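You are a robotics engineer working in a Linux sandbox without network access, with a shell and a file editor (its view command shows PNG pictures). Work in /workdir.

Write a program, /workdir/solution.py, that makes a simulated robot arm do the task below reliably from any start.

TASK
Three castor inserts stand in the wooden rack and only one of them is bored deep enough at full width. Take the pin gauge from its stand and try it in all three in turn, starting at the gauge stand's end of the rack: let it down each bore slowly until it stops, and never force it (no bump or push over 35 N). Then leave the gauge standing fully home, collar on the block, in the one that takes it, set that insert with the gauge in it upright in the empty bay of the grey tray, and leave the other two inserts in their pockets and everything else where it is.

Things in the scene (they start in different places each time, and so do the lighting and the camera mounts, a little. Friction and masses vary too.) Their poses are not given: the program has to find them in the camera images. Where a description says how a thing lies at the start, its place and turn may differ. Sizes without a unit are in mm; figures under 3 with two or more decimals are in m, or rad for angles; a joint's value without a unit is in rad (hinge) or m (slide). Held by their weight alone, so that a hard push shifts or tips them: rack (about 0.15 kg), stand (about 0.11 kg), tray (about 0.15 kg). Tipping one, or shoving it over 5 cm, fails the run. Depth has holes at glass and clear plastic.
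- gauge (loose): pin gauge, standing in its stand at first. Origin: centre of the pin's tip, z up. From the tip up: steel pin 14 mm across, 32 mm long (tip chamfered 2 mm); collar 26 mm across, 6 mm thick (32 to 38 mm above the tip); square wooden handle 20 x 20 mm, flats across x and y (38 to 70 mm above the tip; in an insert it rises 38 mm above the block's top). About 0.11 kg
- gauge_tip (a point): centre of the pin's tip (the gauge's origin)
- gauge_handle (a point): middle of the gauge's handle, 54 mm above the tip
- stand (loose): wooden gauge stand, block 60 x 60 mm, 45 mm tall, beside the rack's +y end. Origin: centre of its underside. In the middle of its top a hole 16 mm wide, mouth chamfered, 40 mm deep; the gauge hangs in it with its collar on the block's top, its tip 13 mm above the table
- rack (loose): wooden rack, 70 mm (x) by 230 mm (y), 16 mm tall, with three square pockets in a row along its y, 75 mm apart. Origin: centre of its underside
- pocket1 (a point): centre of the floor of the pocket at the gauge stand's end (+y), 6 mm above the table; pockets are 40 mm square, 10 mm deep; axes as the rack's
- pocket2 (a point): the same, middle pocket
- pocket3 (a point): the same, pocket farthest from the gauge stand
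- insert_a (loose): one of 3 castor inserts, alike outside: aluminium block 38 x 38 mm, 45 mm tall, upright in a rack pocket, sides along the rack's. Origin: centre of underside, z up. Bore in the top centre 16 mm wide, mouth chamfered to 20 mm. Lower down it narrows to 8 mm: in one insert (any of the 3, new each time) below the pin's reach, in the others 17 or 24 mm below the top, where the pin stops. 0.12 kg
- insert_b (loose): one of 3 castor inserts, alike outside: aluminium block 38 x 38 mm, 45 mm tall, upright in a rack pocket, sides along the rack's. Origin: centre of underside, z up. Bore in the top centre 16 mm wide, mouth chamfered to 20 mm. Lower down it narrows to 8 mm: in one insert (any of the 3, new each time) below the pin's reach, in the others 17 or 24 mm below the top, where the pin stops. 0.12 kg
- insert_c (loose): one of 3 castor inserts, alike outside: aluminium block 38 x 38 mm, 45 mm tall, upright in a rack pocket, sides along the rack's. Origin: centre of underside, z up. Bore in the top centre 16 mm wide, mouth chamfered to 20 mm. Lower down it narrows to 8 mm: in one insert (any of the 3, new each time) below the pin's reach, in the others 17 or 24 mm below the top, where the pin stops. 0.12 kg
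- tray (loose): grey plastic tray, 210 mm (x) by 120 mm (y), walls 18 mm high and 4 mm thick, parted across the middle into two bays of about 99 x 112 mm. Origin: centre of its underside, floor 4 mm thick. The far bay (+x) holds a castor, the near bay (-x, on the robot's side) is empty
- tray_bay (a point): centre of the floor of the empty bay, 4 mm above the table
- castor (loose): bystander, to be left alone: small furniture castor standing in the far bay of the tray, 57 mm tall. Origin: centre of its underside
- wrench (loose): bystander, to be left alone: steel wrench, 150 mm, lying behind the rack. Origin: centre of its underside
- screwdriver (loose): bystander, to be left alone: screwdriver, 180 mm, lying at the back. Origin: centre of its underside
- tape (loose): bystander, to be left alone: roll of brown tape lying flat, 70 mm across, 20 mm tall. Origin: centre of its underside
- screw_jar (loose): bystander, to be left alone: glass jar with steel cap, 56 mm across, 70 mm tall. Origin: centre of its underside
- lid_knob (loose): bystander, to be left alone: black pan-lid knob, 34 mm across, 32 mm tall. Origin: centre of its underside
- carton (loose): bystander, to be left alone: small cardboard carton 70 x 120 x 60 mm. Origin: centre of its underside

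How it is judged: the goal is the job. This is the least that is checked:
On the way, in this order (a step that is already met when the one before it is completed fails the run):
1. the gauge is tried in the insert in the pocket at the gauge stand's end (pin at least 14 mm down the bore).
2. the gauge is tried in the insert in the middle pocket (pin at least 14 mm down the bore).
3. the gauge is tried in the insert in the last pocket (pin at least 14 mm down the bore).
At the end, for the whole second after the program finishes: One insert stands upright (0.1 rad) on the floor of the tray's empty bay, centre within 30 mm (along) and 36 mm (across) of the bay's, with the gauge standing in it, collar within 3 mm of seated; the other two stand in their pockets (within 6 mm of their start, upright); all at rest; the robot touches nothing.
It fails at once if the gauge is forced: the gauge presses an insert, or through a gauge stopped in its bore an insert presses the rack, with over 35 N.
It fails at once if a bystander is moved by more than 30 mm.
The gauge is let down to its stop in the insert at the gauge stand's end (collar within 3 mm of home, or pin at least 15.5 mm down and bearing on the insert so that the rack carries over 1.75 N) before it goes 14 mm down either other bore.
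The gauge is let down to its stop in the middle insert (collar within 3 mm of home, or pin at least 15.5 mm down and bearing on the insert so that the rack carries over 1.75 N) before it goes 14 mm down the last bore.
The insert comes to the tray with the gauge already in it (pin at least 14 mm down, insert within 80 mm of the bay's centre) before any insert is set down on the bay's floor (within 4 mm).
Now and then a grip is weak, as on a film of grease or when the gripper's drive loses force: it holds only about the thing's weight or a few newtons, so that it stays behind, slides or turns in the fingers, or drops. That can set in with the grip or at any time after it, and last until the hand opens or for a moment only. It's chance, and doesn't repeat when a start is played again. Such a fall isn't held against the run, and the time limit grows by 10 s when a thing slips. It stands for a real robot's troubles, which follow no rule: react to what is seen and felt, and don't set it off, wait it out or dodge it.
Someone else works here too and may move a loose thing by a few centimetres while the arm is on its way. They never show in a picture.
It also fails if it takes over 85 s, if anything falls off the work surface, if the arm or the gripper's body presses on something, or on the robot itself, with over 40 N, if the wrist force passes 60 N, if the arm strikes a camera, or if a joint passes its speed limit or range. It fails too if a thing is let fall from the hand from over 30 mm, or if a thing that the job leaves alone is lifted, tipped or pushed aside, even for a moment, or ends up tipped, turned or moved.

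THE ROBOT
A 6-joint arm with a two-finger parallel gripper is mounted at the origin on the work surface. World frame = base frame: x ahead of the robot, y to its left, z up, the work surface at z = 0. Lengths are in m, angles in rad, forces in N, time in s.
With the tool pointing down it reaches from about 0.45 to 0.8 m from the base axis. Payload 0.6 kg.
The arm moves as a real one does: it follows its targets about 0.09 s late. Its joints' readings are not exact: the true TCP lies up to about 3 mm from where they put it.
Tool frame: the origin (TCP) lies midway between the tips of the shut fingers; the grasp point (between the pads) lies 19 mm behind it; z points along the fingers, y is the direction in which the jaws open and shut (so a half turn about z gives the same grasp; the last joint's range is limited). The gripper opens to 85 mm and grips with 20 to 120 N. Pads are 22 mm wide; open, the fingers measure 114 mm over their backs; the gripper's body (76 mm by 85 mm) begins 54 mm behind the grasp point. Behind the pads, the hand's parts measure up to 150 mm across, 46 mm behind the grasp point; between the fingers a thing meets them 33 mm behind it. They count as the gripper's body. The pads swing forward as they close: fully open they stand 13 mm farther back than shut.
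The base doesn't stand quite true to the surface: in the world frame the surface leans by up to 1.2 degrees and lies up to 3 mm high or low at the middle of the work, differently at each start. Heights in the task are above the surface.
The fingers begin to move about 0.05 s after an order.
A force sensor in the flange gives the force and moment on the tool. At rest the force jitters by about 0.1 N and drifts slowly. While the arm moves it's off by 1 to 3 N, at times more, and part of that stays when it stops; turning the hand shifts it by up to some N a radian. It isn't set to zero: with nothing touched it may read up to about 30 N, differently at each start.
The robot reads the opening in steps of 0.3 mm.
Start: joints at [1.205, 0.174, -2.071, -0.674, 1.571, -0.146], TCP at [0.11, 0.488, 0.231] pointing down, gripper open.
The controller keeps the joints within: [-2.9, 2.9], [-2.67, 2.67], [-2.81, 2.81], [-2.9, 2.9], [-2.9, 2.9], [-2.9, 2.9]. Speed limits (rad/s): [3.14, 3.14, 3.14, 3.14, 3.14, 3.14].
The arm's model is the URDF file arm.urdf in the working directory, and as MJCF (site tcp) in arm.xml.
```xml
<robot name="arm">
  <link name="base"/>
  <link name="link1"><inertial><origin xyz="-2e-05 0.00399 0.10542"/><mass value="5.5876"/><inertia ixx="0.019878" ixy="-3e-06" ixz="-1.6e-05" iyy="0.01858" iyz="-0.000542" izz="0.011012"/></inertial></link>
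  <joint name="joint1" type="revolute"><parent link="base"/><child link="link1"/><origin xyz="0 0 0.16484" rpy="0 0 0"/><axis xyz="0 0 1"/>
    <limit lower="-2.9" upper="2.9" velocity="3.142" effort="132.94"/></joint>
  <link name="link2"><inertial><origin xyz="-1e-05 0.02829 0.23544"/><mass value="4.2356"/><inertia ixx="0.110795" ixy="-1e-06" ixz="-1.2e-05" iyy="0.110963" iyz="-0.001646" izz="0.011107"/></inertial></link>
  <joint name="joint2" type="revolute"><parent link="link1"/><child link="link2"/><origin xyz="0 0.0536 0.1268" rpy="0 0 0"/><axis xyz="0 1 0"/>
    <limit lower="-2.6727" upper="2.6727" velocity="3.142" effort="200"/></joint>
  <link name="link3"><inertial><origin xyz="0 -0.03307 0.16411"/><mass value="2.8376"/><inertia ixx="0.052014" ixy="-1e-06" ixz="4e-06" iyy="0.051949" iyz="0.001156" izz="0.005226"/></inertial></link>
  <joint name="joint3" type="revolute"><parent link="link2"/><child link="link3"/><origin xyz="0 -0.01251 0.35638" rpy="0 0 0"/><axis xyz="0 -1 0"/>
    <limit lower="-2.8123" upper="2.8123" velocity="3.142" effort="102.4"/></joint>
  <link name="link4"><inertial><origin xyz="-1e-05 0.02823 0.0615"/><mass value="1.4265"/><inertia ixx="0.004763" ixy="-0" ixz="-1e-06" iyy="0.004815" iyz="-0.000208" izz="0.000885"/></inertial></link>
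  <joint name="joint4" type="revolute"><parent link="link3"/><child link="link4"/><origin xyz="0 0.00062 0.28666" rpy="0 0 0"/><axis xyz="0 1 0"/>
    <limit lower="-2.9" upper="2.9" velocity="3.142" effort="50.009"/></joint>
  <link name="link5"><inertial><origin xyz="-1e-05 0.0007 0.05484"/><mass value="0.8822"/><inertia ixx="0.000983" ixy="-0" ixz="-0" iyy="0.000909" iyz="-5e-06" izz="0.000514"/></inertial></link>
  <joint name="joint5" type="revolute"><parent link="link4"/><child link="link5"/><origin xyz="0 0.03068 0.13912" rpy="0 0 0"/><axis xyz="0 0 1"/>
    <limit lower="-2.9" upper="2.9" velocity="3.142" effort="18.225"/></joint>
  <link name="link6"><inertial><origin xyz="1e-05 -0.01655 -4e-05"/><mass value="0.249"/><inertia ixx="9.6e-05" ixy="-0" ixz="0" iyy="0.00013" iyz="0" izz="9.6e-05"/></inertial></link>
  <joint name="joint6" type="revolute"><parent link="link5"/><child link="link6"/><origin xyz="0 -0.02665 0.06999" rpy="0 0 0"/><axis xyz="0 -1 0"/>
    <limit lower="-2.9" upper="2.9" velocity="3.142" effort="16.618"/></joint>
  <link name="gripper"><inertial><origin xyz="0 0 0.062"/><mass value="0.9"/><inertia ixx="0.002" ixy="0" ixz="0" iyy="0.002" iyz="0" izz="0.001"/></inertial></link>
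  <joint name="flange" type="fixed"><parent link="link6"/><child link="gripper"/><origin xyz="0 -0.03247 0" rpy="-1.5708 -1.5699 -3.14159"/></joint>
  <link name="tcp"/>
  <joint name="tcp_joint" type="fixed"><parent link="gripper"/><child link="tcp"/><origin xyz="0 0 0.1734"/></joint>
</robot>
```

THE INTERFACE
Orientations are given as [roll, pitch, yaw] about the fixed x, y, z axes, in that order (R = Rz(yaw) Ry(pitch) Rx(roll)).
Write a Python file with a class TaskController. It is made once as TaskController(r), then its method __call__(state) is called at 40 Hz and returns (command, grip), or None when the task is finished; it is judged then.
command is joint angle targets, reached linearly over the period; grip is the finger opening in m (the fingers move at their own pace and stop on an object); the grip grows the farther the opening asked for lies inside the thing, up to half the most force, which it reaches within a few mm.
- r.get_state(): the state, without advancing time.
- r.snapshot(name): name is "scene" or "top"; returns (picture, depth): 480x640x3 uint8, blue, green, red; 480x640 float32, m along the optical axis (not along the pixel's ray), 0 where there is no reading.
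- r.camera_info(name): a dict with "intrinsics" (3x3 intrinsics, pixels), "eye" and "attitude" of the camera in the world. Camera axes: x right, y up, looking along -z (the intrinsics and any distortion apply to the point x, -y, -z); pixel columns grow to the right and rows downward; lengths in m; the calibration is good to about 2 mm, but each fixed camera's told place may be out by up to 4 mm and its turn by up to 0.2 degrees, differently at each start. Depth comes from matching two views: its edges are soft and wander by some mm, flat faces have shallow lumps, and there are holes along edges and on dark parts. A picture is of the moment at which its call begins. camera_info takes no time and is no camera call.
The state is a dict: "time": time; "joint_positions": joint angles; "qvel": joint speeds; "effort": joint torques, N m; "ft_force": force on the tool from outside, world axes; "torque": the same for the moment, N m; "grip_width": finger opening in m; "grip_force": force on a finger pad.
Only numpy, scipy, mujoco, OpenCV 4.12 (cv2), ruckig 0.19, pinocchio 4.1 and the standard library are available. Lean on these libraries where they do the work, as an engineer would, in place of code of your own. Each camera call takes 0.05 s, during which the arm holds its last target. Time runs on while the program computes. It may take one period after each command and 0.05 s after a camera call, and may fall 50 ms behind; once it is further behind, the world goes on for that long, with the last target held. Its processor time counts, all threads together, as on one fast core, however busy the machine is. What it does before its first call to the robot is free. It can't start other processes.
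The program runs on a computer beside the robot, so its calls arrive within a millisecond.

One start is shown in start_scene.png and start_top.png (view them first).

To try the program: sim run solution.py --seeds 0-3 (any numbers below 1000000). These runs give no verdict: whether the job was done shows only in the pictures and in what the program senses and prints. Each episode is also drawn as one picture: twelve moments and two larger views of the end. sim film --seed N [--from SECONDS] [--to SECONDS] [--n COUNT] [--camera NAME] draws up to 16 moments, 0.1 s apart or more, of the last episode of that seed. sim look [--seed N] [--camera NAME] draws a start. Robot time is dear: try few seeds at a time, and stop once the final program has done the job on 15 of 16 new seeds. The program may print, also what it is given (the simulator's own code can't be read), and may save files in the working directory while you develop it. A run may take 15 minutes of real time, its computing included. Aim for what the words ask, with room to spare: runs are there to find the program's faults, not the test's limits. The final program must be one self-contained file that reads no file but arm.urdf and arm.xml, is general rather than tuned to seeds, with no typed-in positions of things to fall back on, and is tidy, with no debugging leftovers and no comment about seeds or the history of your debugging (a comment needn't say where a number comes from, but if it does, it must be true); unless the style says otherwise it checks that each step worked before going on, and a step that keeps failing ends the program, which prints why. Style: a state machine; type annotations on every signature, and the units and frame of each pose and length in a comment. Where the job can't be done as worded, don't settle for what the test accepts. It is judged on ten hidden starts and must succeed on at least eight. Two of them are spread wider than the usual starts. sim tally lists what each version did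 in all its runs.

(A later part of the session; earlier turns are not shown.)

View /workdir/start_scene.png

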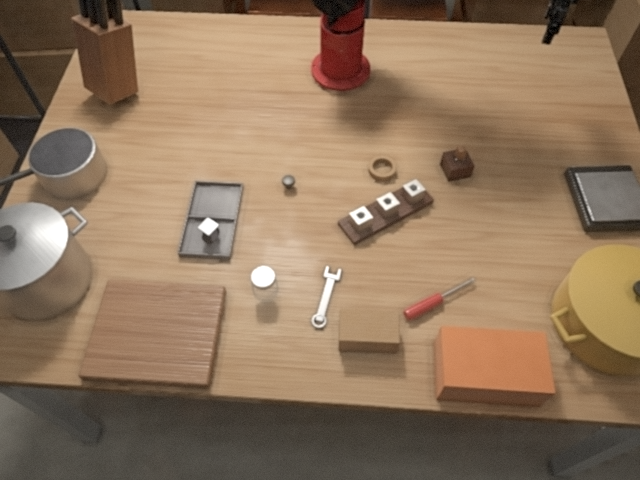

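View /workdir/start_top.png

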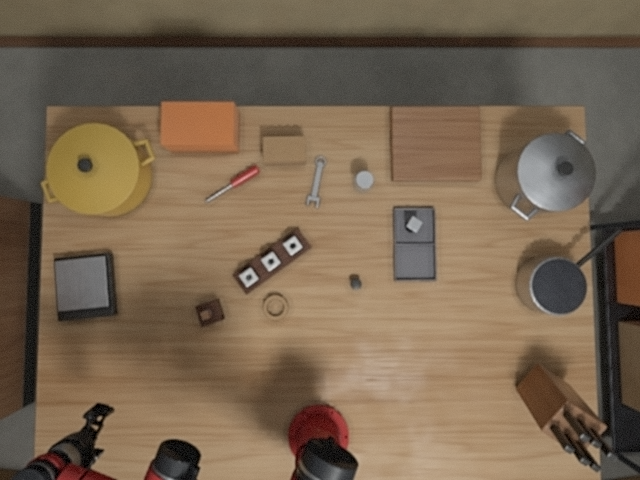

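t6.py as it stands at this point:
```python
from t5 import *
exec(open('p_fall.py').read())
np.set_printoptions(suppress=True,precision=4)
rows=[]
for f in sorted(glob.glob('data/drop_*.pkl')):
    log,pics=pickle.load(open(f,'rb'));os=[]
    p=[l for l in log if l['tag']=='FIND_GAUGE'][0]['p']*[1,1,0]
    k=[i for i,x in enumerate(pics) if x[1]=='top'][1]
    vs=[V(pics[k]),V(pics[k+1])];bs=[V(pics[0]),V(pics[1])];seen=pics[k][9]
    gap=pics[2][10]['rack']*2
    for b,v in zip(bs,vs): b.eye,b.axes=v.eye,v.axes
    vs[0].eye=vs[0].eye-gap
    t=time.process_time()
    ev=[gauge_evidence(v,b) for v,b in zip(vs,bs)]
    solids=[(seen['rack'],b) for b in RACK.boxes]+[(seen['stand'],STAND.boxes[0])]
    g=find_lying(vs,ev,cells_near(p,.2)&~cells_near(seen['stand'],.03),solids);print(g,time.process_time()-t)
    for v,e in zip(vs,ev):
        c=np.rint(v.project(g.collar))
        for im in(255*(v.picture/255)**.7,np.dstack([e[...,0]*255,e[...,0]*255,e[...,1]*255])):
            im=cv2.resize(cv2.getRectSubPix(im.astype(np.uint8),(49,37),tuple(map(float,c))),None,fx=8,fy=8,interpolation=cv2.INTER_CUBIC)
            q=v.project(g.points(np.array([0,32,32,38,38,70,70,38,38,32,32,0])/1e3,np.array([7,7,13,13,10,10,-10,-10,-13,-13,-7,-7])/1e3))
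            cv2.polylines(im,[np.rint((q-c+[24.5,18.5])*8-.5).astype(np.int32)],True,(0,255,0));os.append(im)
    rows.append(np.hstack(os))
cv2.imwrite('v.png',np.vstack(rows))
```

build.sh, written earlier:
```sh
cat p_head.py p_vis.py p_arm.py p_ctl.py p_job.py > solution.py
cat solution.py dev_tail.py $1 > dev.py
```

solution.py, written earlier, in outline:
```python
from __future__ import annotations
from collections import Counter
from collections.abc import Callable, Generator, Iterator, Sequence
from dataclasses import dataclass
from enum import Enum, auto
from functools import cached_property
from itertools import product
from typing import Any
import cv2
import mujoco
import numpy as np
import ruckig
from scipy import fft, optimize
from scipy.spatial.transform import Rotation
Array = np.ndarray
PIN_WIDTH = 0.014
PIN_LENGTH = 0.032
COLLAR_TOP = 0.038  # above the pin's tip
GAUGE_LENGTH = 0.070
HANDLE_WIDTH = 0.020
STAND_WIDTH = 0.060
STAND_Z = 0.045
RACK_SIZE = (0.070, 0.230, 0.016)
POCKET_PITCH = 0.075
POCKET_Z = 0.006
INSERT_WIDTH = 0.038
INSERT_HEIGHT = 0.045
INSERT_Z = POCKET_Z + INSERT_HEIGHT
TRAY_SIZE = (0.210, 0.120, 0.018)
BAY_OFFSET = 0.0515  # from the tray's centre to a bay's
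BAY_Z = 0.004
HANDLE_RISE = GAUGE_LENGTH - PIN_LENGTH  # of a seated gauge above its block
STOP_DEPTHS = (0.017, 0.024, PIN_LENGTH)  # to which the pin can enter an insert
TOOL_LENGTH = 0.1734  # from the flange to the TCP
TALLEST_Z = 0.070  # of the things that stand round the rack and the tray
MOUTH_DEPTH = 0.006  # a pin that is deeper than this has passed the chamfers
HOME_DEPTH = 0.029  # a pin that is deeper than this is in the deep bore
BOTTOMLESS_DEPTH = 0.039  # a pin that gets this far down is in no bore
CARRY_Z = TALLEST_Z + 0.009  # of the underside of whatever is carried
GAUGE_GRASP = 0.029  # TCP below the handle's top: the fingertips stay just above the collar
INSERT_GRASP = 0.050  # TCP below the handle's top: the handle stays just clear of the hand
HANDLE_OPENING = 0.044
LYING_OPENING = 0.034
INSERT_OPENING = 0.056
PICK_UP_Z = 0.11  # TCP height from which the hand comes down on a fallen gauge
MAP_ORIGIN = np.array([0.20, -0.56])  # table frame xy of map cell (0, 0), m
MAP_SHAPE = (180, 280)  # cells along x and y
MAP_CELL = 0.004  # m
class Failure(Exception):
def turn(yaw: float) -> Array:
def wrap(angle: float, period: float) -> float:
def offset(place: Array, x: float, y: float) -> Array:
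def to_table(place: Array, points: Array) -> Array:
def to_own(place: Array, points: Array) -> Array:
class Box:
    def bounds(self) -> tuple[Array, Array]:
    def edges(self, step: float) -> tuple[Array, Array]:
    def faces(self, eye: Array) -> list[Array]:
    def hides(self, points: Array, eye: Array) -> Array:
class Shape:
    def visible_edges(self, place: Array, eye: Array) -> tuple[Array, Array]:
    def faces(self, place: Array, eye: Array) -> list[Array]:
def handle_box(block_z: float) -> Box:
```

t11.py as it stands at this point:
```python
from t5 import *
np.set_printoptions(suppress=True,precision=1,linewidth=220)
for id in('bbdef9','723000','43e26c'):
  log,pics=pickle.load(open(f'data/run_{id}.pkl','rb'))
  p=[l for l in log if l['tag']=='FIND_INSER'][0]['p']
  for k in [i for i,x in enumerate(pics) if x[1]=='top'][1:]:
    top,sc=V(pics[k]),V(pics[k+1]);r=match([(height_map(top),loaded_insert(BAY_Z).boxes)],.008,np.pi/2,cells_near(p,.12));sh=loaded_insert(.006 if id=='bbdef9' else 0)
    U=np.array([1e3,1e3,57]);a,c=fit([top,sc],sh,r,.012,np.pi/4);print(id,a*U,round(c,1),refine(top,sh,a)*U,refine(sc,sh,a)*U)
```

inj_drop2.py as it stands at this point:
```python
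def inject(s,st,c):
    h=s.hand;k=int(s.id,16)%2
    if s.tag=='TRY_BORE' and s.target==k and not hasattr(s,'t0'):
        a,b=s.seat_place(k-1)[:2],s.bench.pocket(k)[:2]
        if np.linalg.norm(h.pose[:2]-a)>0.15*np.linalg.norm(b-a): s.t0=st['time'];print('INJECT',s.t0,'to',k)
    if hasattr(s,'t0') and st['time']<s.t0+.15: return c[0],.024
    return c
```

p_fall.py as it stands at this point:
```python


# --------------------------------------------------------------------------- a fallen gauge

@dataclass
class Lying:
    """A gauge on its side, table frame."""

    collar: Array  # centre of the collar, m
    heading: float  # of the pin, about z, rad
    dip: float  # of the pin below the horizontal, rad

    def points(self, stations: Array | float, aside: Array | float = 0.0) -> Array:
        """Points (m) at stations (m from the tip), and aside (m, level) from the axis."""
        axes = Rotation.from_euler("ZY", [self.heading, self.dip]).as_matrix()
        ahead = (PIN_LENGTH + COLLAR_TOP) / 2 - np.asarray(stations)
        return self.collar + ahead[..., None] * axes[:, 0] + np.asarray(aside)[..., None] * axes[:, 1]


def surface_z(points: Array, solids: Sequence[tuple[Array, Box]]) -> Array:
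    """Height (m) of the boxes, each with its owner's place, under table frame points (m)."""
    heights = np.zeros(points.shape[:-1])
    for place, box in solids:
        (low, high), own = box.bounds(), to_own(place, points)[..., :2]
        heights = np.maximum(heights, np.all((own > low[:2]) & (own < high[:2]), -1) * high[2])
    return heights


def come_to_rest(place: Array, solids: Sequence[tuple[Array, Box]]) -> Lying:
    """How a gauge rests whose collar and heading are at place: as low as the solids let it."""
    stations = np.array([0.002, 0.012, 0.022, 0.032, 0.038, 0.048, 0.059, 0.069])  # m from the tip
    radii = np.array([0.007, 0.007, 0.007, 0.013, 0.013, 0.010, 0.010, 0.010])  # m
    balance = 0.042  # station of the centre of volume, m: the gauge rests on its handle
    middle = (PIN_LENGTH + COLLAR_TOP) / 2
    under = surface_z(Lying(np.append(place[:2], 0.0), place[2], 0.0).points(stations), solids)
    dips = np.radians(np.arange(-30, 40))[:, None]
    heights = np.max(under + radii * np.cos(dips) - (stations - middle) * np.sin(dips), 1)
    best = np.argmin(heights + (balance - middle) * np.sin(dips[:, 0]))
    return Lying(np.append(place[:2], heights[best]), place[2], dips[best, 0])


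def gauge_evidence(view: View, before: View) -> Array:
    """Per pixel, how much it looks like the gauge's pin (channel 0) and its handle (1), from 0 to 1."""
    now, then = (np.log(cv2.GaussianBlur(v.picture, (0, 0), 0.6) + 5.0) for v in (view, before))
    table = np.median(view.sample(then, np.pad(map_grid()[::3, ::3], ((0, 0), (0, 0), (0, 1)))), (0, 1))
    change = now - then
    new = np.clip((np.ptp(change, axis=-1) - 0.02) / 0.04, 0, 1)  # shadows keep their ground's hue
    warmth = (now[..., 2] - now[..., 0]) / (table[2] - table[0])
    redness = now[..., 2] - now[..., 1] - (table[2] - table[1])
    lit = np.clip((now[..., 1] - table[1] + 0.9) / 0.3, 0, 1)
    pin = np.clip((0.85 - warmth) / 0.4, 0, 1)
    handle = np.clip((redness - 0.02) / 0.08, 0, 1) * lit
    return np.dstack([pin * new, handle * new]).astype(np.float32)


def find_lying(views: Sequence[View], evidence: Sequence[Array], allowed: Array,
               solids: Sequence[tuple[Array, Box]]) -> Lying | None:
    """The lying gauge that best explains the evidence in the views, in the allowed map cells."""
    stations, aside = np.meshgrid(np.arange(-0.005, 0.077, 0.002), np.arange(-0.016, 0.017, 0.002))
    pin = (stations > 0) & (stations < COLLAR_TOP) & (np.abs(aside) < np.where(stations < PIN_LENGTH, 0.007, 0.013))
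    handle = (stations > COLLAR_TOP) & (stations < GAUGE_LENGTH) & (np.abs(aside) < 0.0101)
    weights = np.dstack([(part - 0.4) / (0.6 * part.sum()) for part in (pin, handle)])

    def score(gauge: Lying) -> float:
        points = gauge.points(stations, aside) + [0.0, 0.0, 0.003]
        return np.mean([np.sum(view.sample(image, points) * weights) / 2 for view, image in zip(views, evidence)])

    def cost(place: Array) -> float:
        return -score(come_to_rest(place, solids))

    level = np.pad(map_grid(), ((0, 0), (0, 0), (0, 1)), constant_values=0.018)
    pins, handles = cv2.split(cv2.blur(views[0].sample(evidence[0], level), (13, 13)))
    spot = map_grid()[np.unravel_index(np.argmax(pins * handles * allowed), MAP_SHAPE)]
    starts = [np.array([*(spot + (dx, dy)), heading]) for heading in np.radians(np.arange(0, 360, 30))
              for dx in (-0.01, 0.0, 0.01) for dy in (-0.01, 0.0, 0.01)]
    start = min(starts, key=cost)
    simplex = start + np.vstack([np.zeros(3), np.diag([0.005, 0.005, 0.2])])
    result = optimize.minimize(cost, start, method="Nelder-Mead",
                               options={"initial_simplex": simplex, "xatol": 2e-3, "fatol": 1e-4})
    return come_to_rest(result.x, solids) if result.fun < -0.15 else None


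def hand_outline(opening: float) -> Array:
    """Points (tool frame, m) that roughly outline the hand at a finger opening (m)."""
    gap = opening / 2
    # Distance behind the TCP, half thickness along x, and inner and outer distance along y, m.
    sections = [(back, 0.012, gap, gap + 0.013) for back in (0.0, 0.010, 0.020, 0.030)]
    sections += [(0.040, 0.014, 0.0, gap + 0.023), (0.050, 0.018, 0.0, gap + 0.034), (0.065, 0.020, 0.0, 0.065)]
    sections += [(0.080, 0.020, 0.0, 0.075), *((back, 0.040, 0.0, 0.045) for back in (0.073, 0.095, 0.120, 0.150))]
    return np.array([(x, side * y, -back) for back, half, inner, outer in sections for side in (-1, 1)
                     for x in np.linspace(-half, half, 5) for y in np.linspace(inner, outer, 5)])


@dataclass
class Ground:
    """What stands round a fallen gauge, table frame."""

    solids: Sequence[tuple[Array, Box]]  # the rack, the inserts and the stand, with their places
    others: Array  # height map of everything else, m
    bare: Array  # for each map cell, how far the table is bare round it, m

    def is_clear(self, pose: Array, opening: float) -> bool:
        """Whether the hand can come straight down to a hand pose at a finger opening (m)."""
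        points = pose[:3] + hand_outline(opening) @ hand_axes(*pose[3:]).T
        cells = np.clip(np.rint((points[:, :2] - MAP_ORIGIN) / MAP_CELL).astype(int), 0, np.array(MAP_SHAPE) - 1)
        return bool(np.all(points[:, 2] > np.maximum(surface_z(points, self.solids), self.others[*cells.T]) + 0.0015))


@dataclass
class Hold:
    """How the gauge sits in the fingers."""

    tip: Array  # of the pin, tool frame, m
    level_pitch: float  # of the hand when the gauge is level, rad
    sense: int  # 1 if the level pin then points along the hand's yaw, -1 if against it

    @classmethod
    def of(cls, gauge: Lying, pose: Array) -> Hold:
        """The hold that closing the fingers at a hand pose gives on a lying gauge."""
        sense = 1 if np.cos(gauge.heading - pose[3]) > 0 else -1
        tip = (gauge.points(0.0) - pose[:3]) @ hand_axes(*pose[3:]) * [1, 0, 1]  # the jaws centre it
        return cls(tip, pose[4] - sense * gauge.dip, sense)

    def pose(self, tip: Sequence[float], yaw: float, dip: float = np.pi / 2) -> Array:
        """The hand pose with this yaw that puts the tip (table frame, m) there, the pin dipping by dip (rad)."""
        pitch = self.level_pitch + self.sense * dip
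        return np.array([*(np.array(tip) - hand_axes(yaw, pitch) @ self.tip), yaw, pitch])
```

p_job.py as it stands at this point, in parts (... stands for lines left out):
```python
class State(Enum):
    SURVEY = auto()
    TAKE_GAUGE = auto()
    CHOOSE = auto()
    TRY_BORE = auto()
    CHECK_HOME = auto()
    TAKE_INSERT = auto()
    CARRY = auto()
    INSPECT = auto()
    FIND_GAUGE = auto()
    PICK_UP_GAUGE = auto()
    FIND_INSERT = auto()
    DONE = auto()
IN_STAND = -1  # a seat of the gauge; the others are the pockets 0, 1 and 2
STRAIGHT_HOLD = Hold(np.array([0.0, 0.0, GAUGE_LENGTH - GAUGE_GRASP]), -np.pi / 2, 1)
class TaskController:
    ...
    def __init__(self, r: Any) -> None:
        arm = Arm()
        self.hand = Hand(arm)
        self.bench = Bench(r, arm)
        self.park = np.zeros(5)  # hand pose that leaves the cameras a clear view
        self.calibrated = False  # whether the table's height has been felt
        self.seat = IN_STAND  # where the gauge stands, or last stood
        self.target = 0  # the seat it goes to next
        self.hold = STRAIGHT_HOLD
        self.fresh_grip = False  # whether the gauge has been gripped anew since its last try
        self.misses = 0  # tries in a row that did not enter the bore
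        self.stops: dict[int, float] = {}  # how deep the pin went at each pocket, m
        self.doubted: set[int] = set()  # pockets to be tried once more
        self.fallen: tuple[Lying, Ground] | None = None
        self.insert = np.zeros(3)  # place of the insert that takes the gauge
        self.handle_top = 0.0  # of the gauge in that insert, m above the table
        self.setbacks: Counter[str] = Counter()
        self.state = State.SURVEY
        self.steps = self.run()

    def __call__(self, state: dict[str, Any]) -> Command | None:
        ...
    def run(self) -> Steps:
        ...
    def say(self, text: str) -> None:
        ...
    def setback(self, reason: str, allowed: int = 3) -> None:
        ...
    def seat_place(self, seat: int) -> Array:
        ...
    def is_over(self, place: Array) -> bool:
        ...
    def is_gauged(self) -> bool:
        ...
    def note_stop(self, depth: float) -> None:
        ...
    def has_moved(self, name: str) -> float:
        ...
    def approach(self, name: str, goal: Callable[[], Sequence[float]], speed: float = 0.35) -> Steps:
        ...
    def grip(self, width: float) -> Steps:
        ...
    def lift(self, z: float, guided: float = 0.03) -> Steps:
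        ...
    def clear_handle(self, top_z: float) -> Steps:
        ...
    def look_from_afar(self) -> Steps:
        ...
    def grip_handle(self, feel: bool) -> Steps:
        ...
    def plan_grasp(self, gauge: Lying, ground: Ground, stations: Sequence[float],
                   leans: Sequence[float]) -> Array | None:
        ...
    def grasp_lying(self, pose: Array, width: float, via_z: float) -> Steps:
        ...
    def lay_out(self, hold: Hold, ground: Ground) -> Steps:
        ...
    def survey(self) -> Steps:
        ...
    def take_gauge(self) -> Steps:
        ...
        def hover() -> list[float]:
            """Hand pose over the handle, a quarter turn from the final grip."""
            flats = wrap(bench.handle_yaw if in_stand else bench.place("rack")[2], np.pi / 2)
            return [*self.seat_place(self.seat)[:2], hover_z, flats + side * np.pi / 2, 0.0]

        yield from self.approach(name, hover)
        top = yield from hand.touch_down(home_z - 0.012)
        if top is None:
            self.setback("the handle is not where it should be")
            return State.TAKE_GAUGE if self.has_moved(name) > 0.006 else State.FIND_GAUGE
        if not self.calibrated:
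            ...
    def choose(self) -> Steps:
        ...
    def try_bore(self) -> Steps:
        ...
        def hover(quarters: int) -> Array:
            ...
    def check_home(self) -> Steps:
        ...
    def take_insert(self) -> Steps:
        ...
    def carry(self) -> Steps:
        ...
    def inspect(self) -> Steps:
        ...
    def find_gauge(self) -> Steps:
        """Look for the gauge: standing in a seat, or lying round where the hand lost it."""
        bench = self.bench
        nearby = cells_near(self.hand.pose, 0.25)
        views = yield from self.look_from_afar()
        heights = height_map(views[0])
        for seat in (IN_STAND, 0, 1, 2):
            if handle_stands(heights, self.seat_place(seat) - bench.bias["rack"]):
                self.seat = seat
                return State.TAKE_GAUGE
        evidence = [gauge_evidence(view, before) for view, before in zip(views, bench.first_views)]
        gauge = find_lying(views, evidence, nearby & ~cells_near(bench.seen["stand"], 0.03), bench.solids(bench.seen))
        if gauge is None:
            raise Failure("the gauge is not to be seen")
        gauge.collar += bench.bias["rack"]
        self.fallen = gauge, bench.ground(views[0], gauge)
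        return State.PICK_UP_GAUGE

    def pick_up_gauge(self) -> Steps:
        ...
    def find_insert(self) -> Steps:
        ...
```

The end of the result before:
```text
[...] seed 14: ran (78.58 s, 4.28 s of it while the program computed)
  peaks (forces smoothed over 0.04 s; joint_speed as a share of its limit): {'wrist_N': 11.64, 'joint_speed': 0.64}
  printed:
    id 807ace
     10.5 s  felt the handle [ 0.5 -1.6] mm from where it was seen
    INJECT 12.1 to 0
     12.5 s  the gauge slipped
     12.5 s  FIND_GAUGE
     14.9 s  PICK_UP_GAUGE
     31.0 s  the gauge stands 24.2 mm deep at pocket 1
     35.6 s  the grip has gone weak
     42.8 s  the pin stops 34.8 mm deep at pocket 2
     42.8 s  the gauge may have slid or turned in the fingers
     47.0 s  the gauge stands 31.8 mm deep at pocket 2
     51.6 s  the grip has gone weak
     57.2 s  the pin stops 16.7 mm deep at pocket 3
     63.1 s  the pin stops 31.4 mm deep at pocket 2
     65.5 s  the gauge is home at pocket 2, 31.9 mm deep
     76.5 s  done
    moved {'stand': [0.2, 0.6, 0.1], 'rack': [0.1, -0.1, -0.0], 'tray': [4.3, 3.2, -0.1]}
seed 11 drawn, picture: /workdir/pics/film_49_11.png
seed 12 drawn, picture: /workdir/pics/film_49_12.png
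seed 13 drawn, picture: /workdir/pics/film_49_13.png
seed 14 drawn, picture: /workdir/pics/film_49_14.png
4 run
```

```bash
cd /workdir; cat > t14.py <<'E'
import sys,glob,pickle
from solution import *
np.set_printoptions(suppress=True,precision=1,linewidth=220);U=np.array([1e3,1e3,57])
def V(p): return View(p[2].astype(np.float32),p[3].astype(np.float32),*p[4:7])
for id in('7e8d8c','65f434','fdd528','807ace','80eb91','f1ef0d'):
    log,pics=pickle.load(open(f'data/run_{id}.pkl','rb'));t0=pics[2][9]['tray']
    c=V(pics[2]).project(to_table(t0,np.array([.06,0,.01])));a,b=[cv2.getRectSubPix(cv2.cvtColor(p[2],cv2.COLOR_BGR2GRAY).astype(np.float32),(70,44),tuple(map(float,c))) for p in(pics[2],pics[-1])]
    W=cv2.findTransformECC(a,b,np.eye(2,3,dtype=np.float32),cv2.MOTION_TRANSLATION)[1]
    print(id,[round(p[0],1) for p in pics[-3:]],[((fit([V(p)],TRAY,t0,.02,.1)[0]-t0)*U) for p in [pics[2]]+pics[-3:]],'image shift mm',W[:,2]*2.2)
E
python t14.py; sed -i 's/k=int(s.id,16)%2/k=1/; s/>0.15\*/>0.1*/' inj_drop2.py; sh build.sh inj_drop2.py; sim run dev.py --seeds 25-27
```

```text
7e8d8c [77.8, 79.1, 82.3] [array([0.8, 0.6, 0. ]), array([ 0.8,  0.6, -0.2]), array([ 1.4,  0.6, -0. ]), array([1.5, 0.7, 0.2])] image shift mm [ 0.  -0.7]
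65f434 [68.3, 69.7, 72.8] [array([ 0.7, -0.5, -0. ]), array([ 1.2, -1. ,  0.4]), array([ 0.7, -1.1,  0.2]), array([ 0.8, -0.5, -0.1])] image shift mm [-0.  -0.1]
fdd528 [69.2, 70.6, 73.7] [array([ 0.8,  1.4, -0.1]), array([ 0.8,  1.7, -0.1]), array([1.2, 1.6, 0. ]), array([ 1.1,  1.5, -0. ])] image shift mm [ 0.1 -0. ]
807ace [72.0, 73.4, 76.5] [array([1.7, 0.4, 0. ]), array([ 2.5,  0.6, -0.1]), array([ 2.5,  0.5, -0. ]), array([ 2. ,  0.4, -0.1])] image shift mm [ 0.1 -0.1]
80eb91 [36.3, 37.7, 40.8] [array([ 0., -0.,  0.]), array([ 0.7, -0. ,  0.1]), array([ 1.6, -0.1,  0.3]), array([1.2, 0.1, 0. ])] image shift mm [ 0.1 -0.1]
f1ef0d [40.8, 42.2, 45.4] [array([ 0.1,  0. , -0. ]), array([ 0.1, -0.4, -0.2]), array([ 0.3, -0.5, -0.1]), array([ 0.1, -0.2, -0.3])] image shift mm [-0.2 -0.4]
seed 25: ran (77.52 s, 3.97 s of it while the program computed)
  peaks (forces smoothed over 0.04 s; joint_speed as a share of its limit): {'wrist_N': 8.49, 'joint_speed': 0.64}
  printed:
    id c072ca
     10.7 s  felt the handle [0.6 2. ] mm from where it was seen
     16.7 s  the pin stops 24.4 mm deep at pocket 1
    INJECT 18.2333 to 1
     18.6 s  the gauge slipped
     18.6 s  FIND_GAUGE
     21.5 s  PICK_UP_GAUGE
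     47.1 s  the gauge stands 32.5 mm deep at pocket 2
     56.4 s  the pin stops 17.7 mm deep at pocket 3
     62.4 s  the pin stops 32.3 mm deep at pocket 2
     64.7 s  the gauge is home at pocket 2, 32.6 mm deep
     75.4 s  done
    moved {'stand': [-0.9, -0.2, 0.1], 'rack': [-0.4, -0.1, 0.1], 'tray': [2.5, 2.6, -0.0]}
seed 26: ran (53.58 s, 4.18 s of it while the program computed)
  peaks (forces smoothed over 0.04 s; joint_speed as a share of its limit): {'wrist_N': 8.51, 'joint_speed': 0.64}
  printed:
    id e0b123
     10.3 s  felt the handle [-2.1 -0.2] mm from where it was seen
     16.3 s  the rack has moved
     16.3 s  the pin stops 24.0 mm deep at pocket 1
    INJECT 17.8333 to 1
     18.2 s  the gauge slipped
     18.2 s  FIND_GAUGE
     20.8 s  the rack has moved
     26.3 s  the handle is not where it should be
     26.3 s  FIND_GAUGE
     34.7 s  the handle is not where it should be
     34.7 s  FIND_GAUGE
     43.2 s  the handle is not where it should be
     43.2 s  FIND_GAUGE
     51.8 s  the handle is not where it should be
     51.8 s  giving up in TAKE_GAUGE: the handle is not where it should be, 4 times
    moved {'stand': [0.3, 0.4, -0.2], 'rack': [-0.0, -0.1, 0.1], 'tray': [3.5, 2.4, -0.3]}
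seed 27: ran (54.56 s, 5.01 s of it while the program computed)
  peaks (forces smoothed over 0.04 s; joint_speed as a share of its limit): {'wrist_N': 9.2, 'joint_speed': 0.64}
  printed:
    id cfde8c
     10.2 s  felt the handle [-3.4  1.8] mm from where it was seen
     16.2 s  the pin stops 24.9 mm deep at pocket 1
    INJECT 17.9167 to 1
     18.3 s  the gauge slipped
     18.3 s  FIND_GAUGE
     26.5 s  the handle is not where it should be
     26.5 s  FIND_GAUGE
     35.1 s  the handle is not where it should be
     35.1 s  FIND_GAUGE
     44.0 s  the handle is not where it should be
     44.0 s  FIND_GAUGE
     52.7 s  the handle is not where it should be
     52.7 s  giving up in TAKE_GAUGE: the handle is not where it should be, 4 times
    moved {'stand': [0.6, 0.4, -0.1], 'rack': [0.0, -0.1, -0.0], 'tray': [5.3, 2.9, -0.1]}
seed 25 drawn, picture: /workdir/pics/film_52_25.png
seed 26 drawn, picture: /workdir/pics/film_52_26.png
seed 27 drawn, picture: /workdir/pics/film_52_27.png
3 run
```

```bash
cd /workdir; cat > t15.py <<'E'
import sys,glob,pickle
from solution import *
np.set_printoptions(suppress=True,precision=3,linewidth=220)
def V(p): return View(p[2].astype(np.float32),p[3].astype(np.float32),*p[4:7])
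rows=[]
for id in sys.argv[1:]:
    log,pics=pickle.load(open(f'data/run_{id}.pkl','rb'));k=[i for i,x in enumerate(pics) if x[1]=='top'][1];seen=pics[k][9]
    p=np.append(offset(seen['rack'],0,.05)[:2],.03);r=[];vs=[V(pics[k]),V(pics[k+1])];H=height_map(vs[0])
    print([H[cells_near(q,.016)].max().round(3) for q in [seen['stand']]+[offset(seen['rack'],0,y) for y in(.075,0,-.075)]])
    ev=[gauge_evidence(v,V(b)) for v,b in zip(vs,pics[:2])]
    g=find_lying(vs,ev,cells_near(p,.25)&~cells_near(seen['stand'],.03),Bench(None,None).solids(seen));print(g)
    for v,e in zip(vs,ev):
        c=np.rint(v.project(p))
        for im in(255*(v.picture/255)**.7,np.dstack([e[...,0]*255,e[...,0]*255,e[...,1]*255])):
            im=cv2.resize(cv2.getRectSubPix(im.astype(np.uint8),(71,71),tuple(map(float,c))),None,fx=6,fy=6,interpolation=cv2.INTER_CUBIC)
            if g:
              q=v.project(g.points(np.array([0,32,32,38,38,70,70,38,38,32,32,0])/1e3,np.array([7,7,13,13,10,10,-10,-10,-13,-13,-7,-7])/1e3))
              cv2.polylines(im,[np.rint((q-c+35.5)*6-.5).astype(np.int32)],True,(0,255,0))
            r.append(im)
    rows.append(np.hstack(r))
cv2.imwrite('v.png',np.vstack(rows))
E
python t15.py e0b123 cfde8c c072ca
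```

View /workdir/v.png

```text
[np.float32(0.044), np.float32(0.055), np.float32(0.067), np.float32(0.042)]
Lying(collar=array([0.496, 0.047, 0.064]), heading=np.float64(6.361179792525807), dip=np.float64(-0.5235987755982988))
[np.float32(0.045), np.float32(0.055), np.float32(0.068), np.float32(0.042)]
Lying(collar=array([0.534, 0.053, 0.064]), heading=np.float64(3.6371631965678324), dip=np.float64(-0.13962634015954636))
[np.float32(0.048), np.float32(0.043), np.float32(0.043), np.float32(0.044)]
Lying(collar=array([0.78 , 0.015, 0.013]), heading=np.float64(1.7270185198139565), dip=np.float64(-0.08726646259971647))
```

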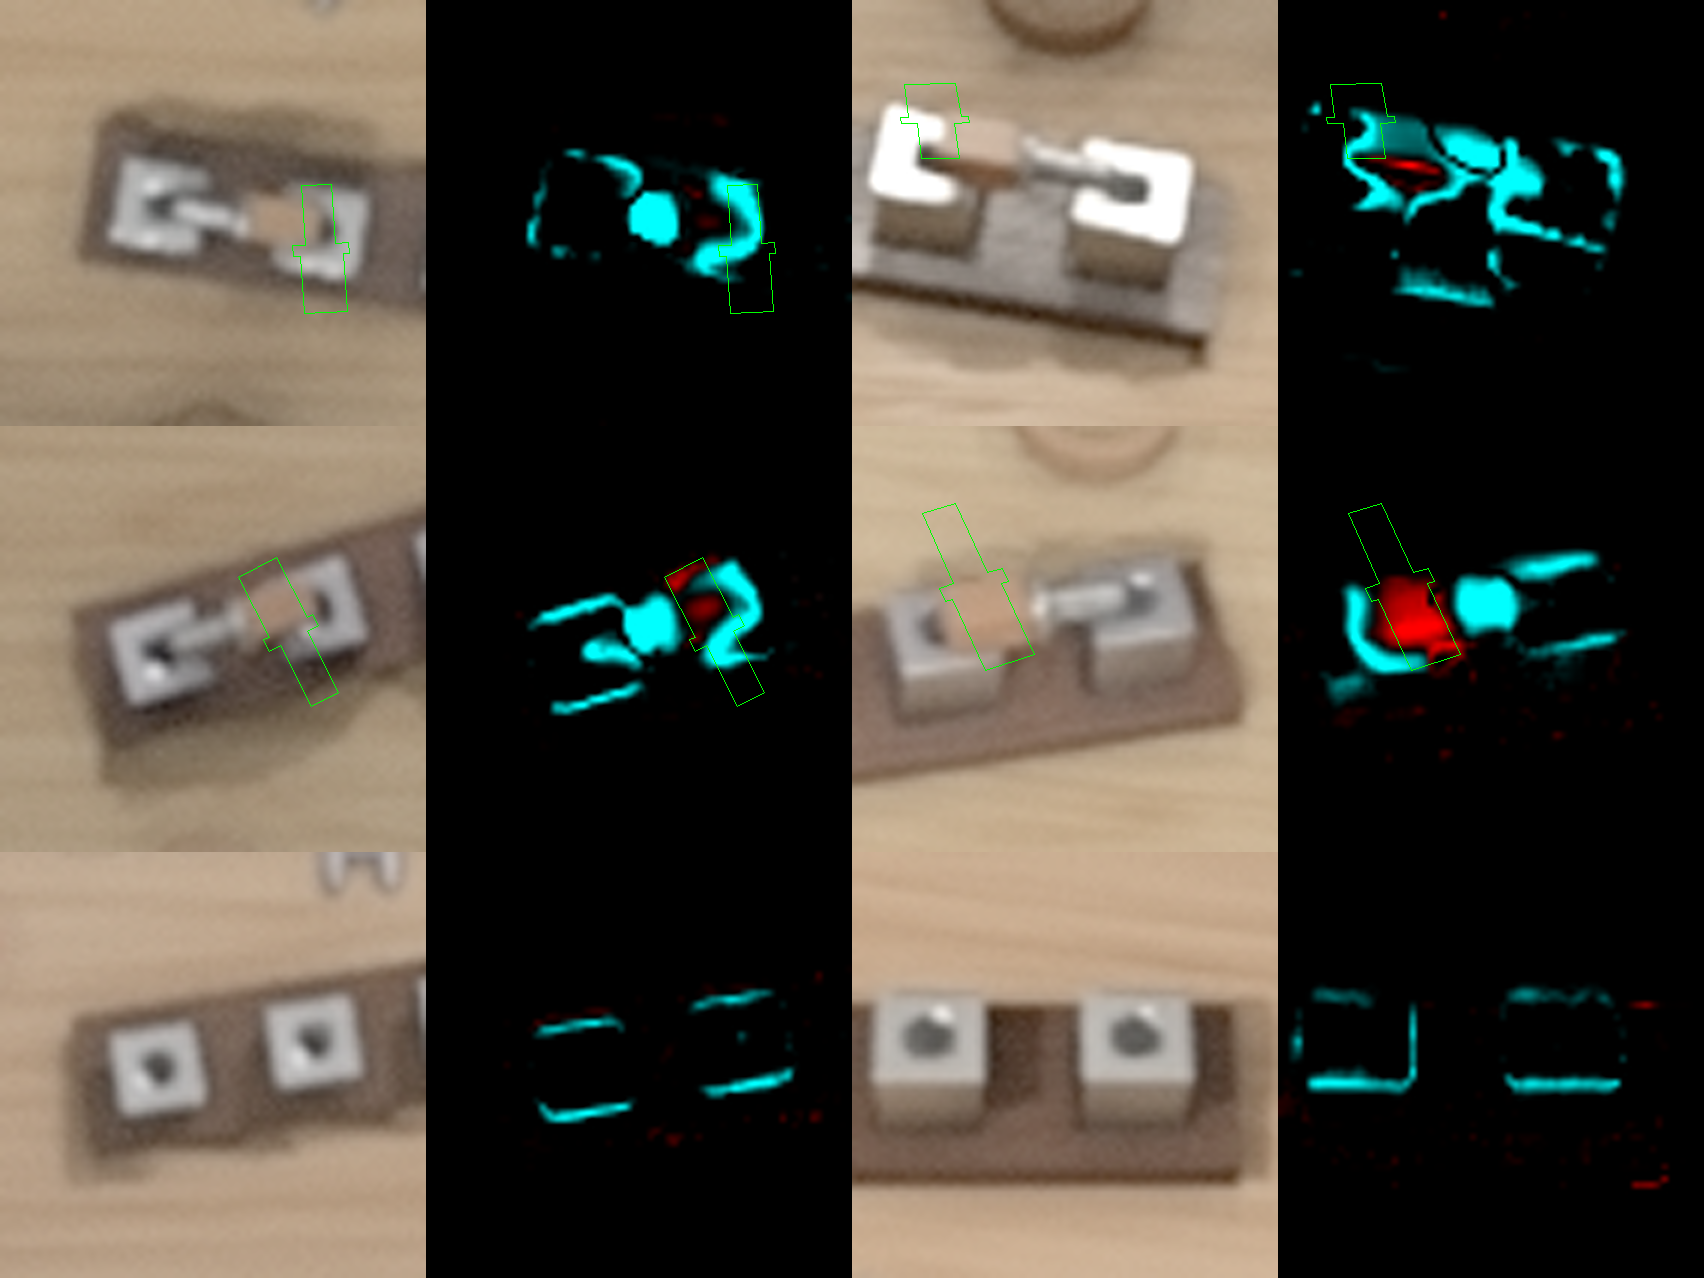

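```bash
cd /workdir; python - <<'E'
def rep(s,a,b):
    assert a in s,a
    return s.replace(a,b)
s=open('p_fall.py').read()
a=s.index('    change = now - then');b=s.index('def find_lying')
s=s[:a]+'''    new = ramp(np.ptp(now - then, axis=-1), 0.02, 0.06)  # shadows keep their ground's hue
    warmth, old_warmth = ((image[..., 2] - image[..., 0]) / (table[2] - table[0]) for image in (now, then))
    on_metal = ramp(old_warmth, 0.6, 0.3)
    on_rack = ramp(then[..., 1] - table[1], -0.35, -0.6)
    pin = ramp(warmth, 0.85, 0.45) * (new * (1 - on_metal) + 0.4 * on_metal)
    redder = ramp(now[..., 2] - now[..., 1] - (table[2] - table[1]), 0.02, 0.10)
    wooden = ramp(warmth, 0.5, 0.8) * np.maximum(on_metal, on_rack)
    handle = np.maximum(redder, wooden) * new * ramp(now[..., 1] - table[1], -0.9, -0.6)
    return np.dstack([pin, handle]).astype(np.float32)


'''+s[b:]
s=rep(s,"def gauge_evidence",'''def ramp(values: Array, none: float, full: float) -> Array:
    """0 for values at none or beyond it, rising to 1 at full."""
    return np.clip((values - none) / (full - none), 0.0, 1.0)


def gauge_evidence''')
s=rep(s,"for dx in (-0.01, 0.0, 0.01) for dy in (-0.01, 0.0, 0.01)]","for dx, dy in product((-0.015, -0.005, 0.005, 0.015), repeat=2)]")
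open('p_fall.py','w').write(s)
s=open('p_job.py').read()
s=rep(s,"            if handle_stands(heights, self.seat_place(seat)","            if seat not in self.felt_empty and handle_stands(heights, self.seat_place(seat)")
s=rep(s,'''            return State.TAKE_GAUGE if self.has_moved(name) > 0.006 else State.FIND_GAUGE
''','''            if self.has_moved(name) > 0.006:
                return State.TAKE_GAUGE
            self.felt_empty.add(self.seat)
            return State.FIND_GAUGE
        self.felt_empty.clear()
''')
s=rep(s,"        self.fallen:","        self.felt_empty: set[int] = set()  # seats in which the lost gauge has been felt for\n        self.fallen:")
open('p_job.py','w').write(s)
E
sh build.sh; for i in 353e0f 4c0b80 a29b1a b7d326; do cp data/drop_$i.pkl data/run_x$i.pkl; done; python t15.py e0b123 cfde8c; OMP_NUM_THREADS=1; cp v.png v2.png; python t6.py
python - <<'E'
import pickle,glob
from solution import *
def V(p): return View(p[2].astype(np.float32),p[3].astype(np.float32),*p[4:7])
o=[]
for f in glob.glob('data/run_??????.pkl'):
    try: _,pics=pickle.load(open(f,'rb'))
    except Exception: continue
    v=V(pics[0]);v.eye,v.axes=pics[0][5],pics[0][6];o.append(round(1e3*height_map(v)[cells_near(pics[2][9]['stand'],.02)].max()))
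print(sorted(o))
E
```

View /workdir/v2.png

```text
[np.float32(0.044), np.float32(0.055), np.float32(0.067), np.float32(0.042)]
Lying(collar=array([0.508, 0.083, 0.06 ]), heading=np.float64(1.6518123430262461), dip=np.float64(0.05235987755982989))
[np.float32(0.045), np.float32(0.055), np.float32(0.068), np.float32(0.042)]
Lying(collar=array([0.538, 0.077, 0.06 ]), heading=np.float64(1.8997222239017757), dip=np.float64(0.05235987755982989))
[48, 53, 55, 73, 74, 75, 75, 75, 75, 75, 76, 76, 76, 77, 77, 77, 77, 77, 77, 78, 78, 78, 79, 79, 79, 80, 81]
Traceback (most recent call last):
  File "/workdir/t6.py", line 2, in <module>
    exec(open('p_fall.py').read())
    ~~~~^^^^^^^^^^^^^^^^^^^^^^^^^^
  File "<string>", line 116, in <module>
  File "<string>", line 124, in Hold
NameError: name 'Hold' is not defined
```

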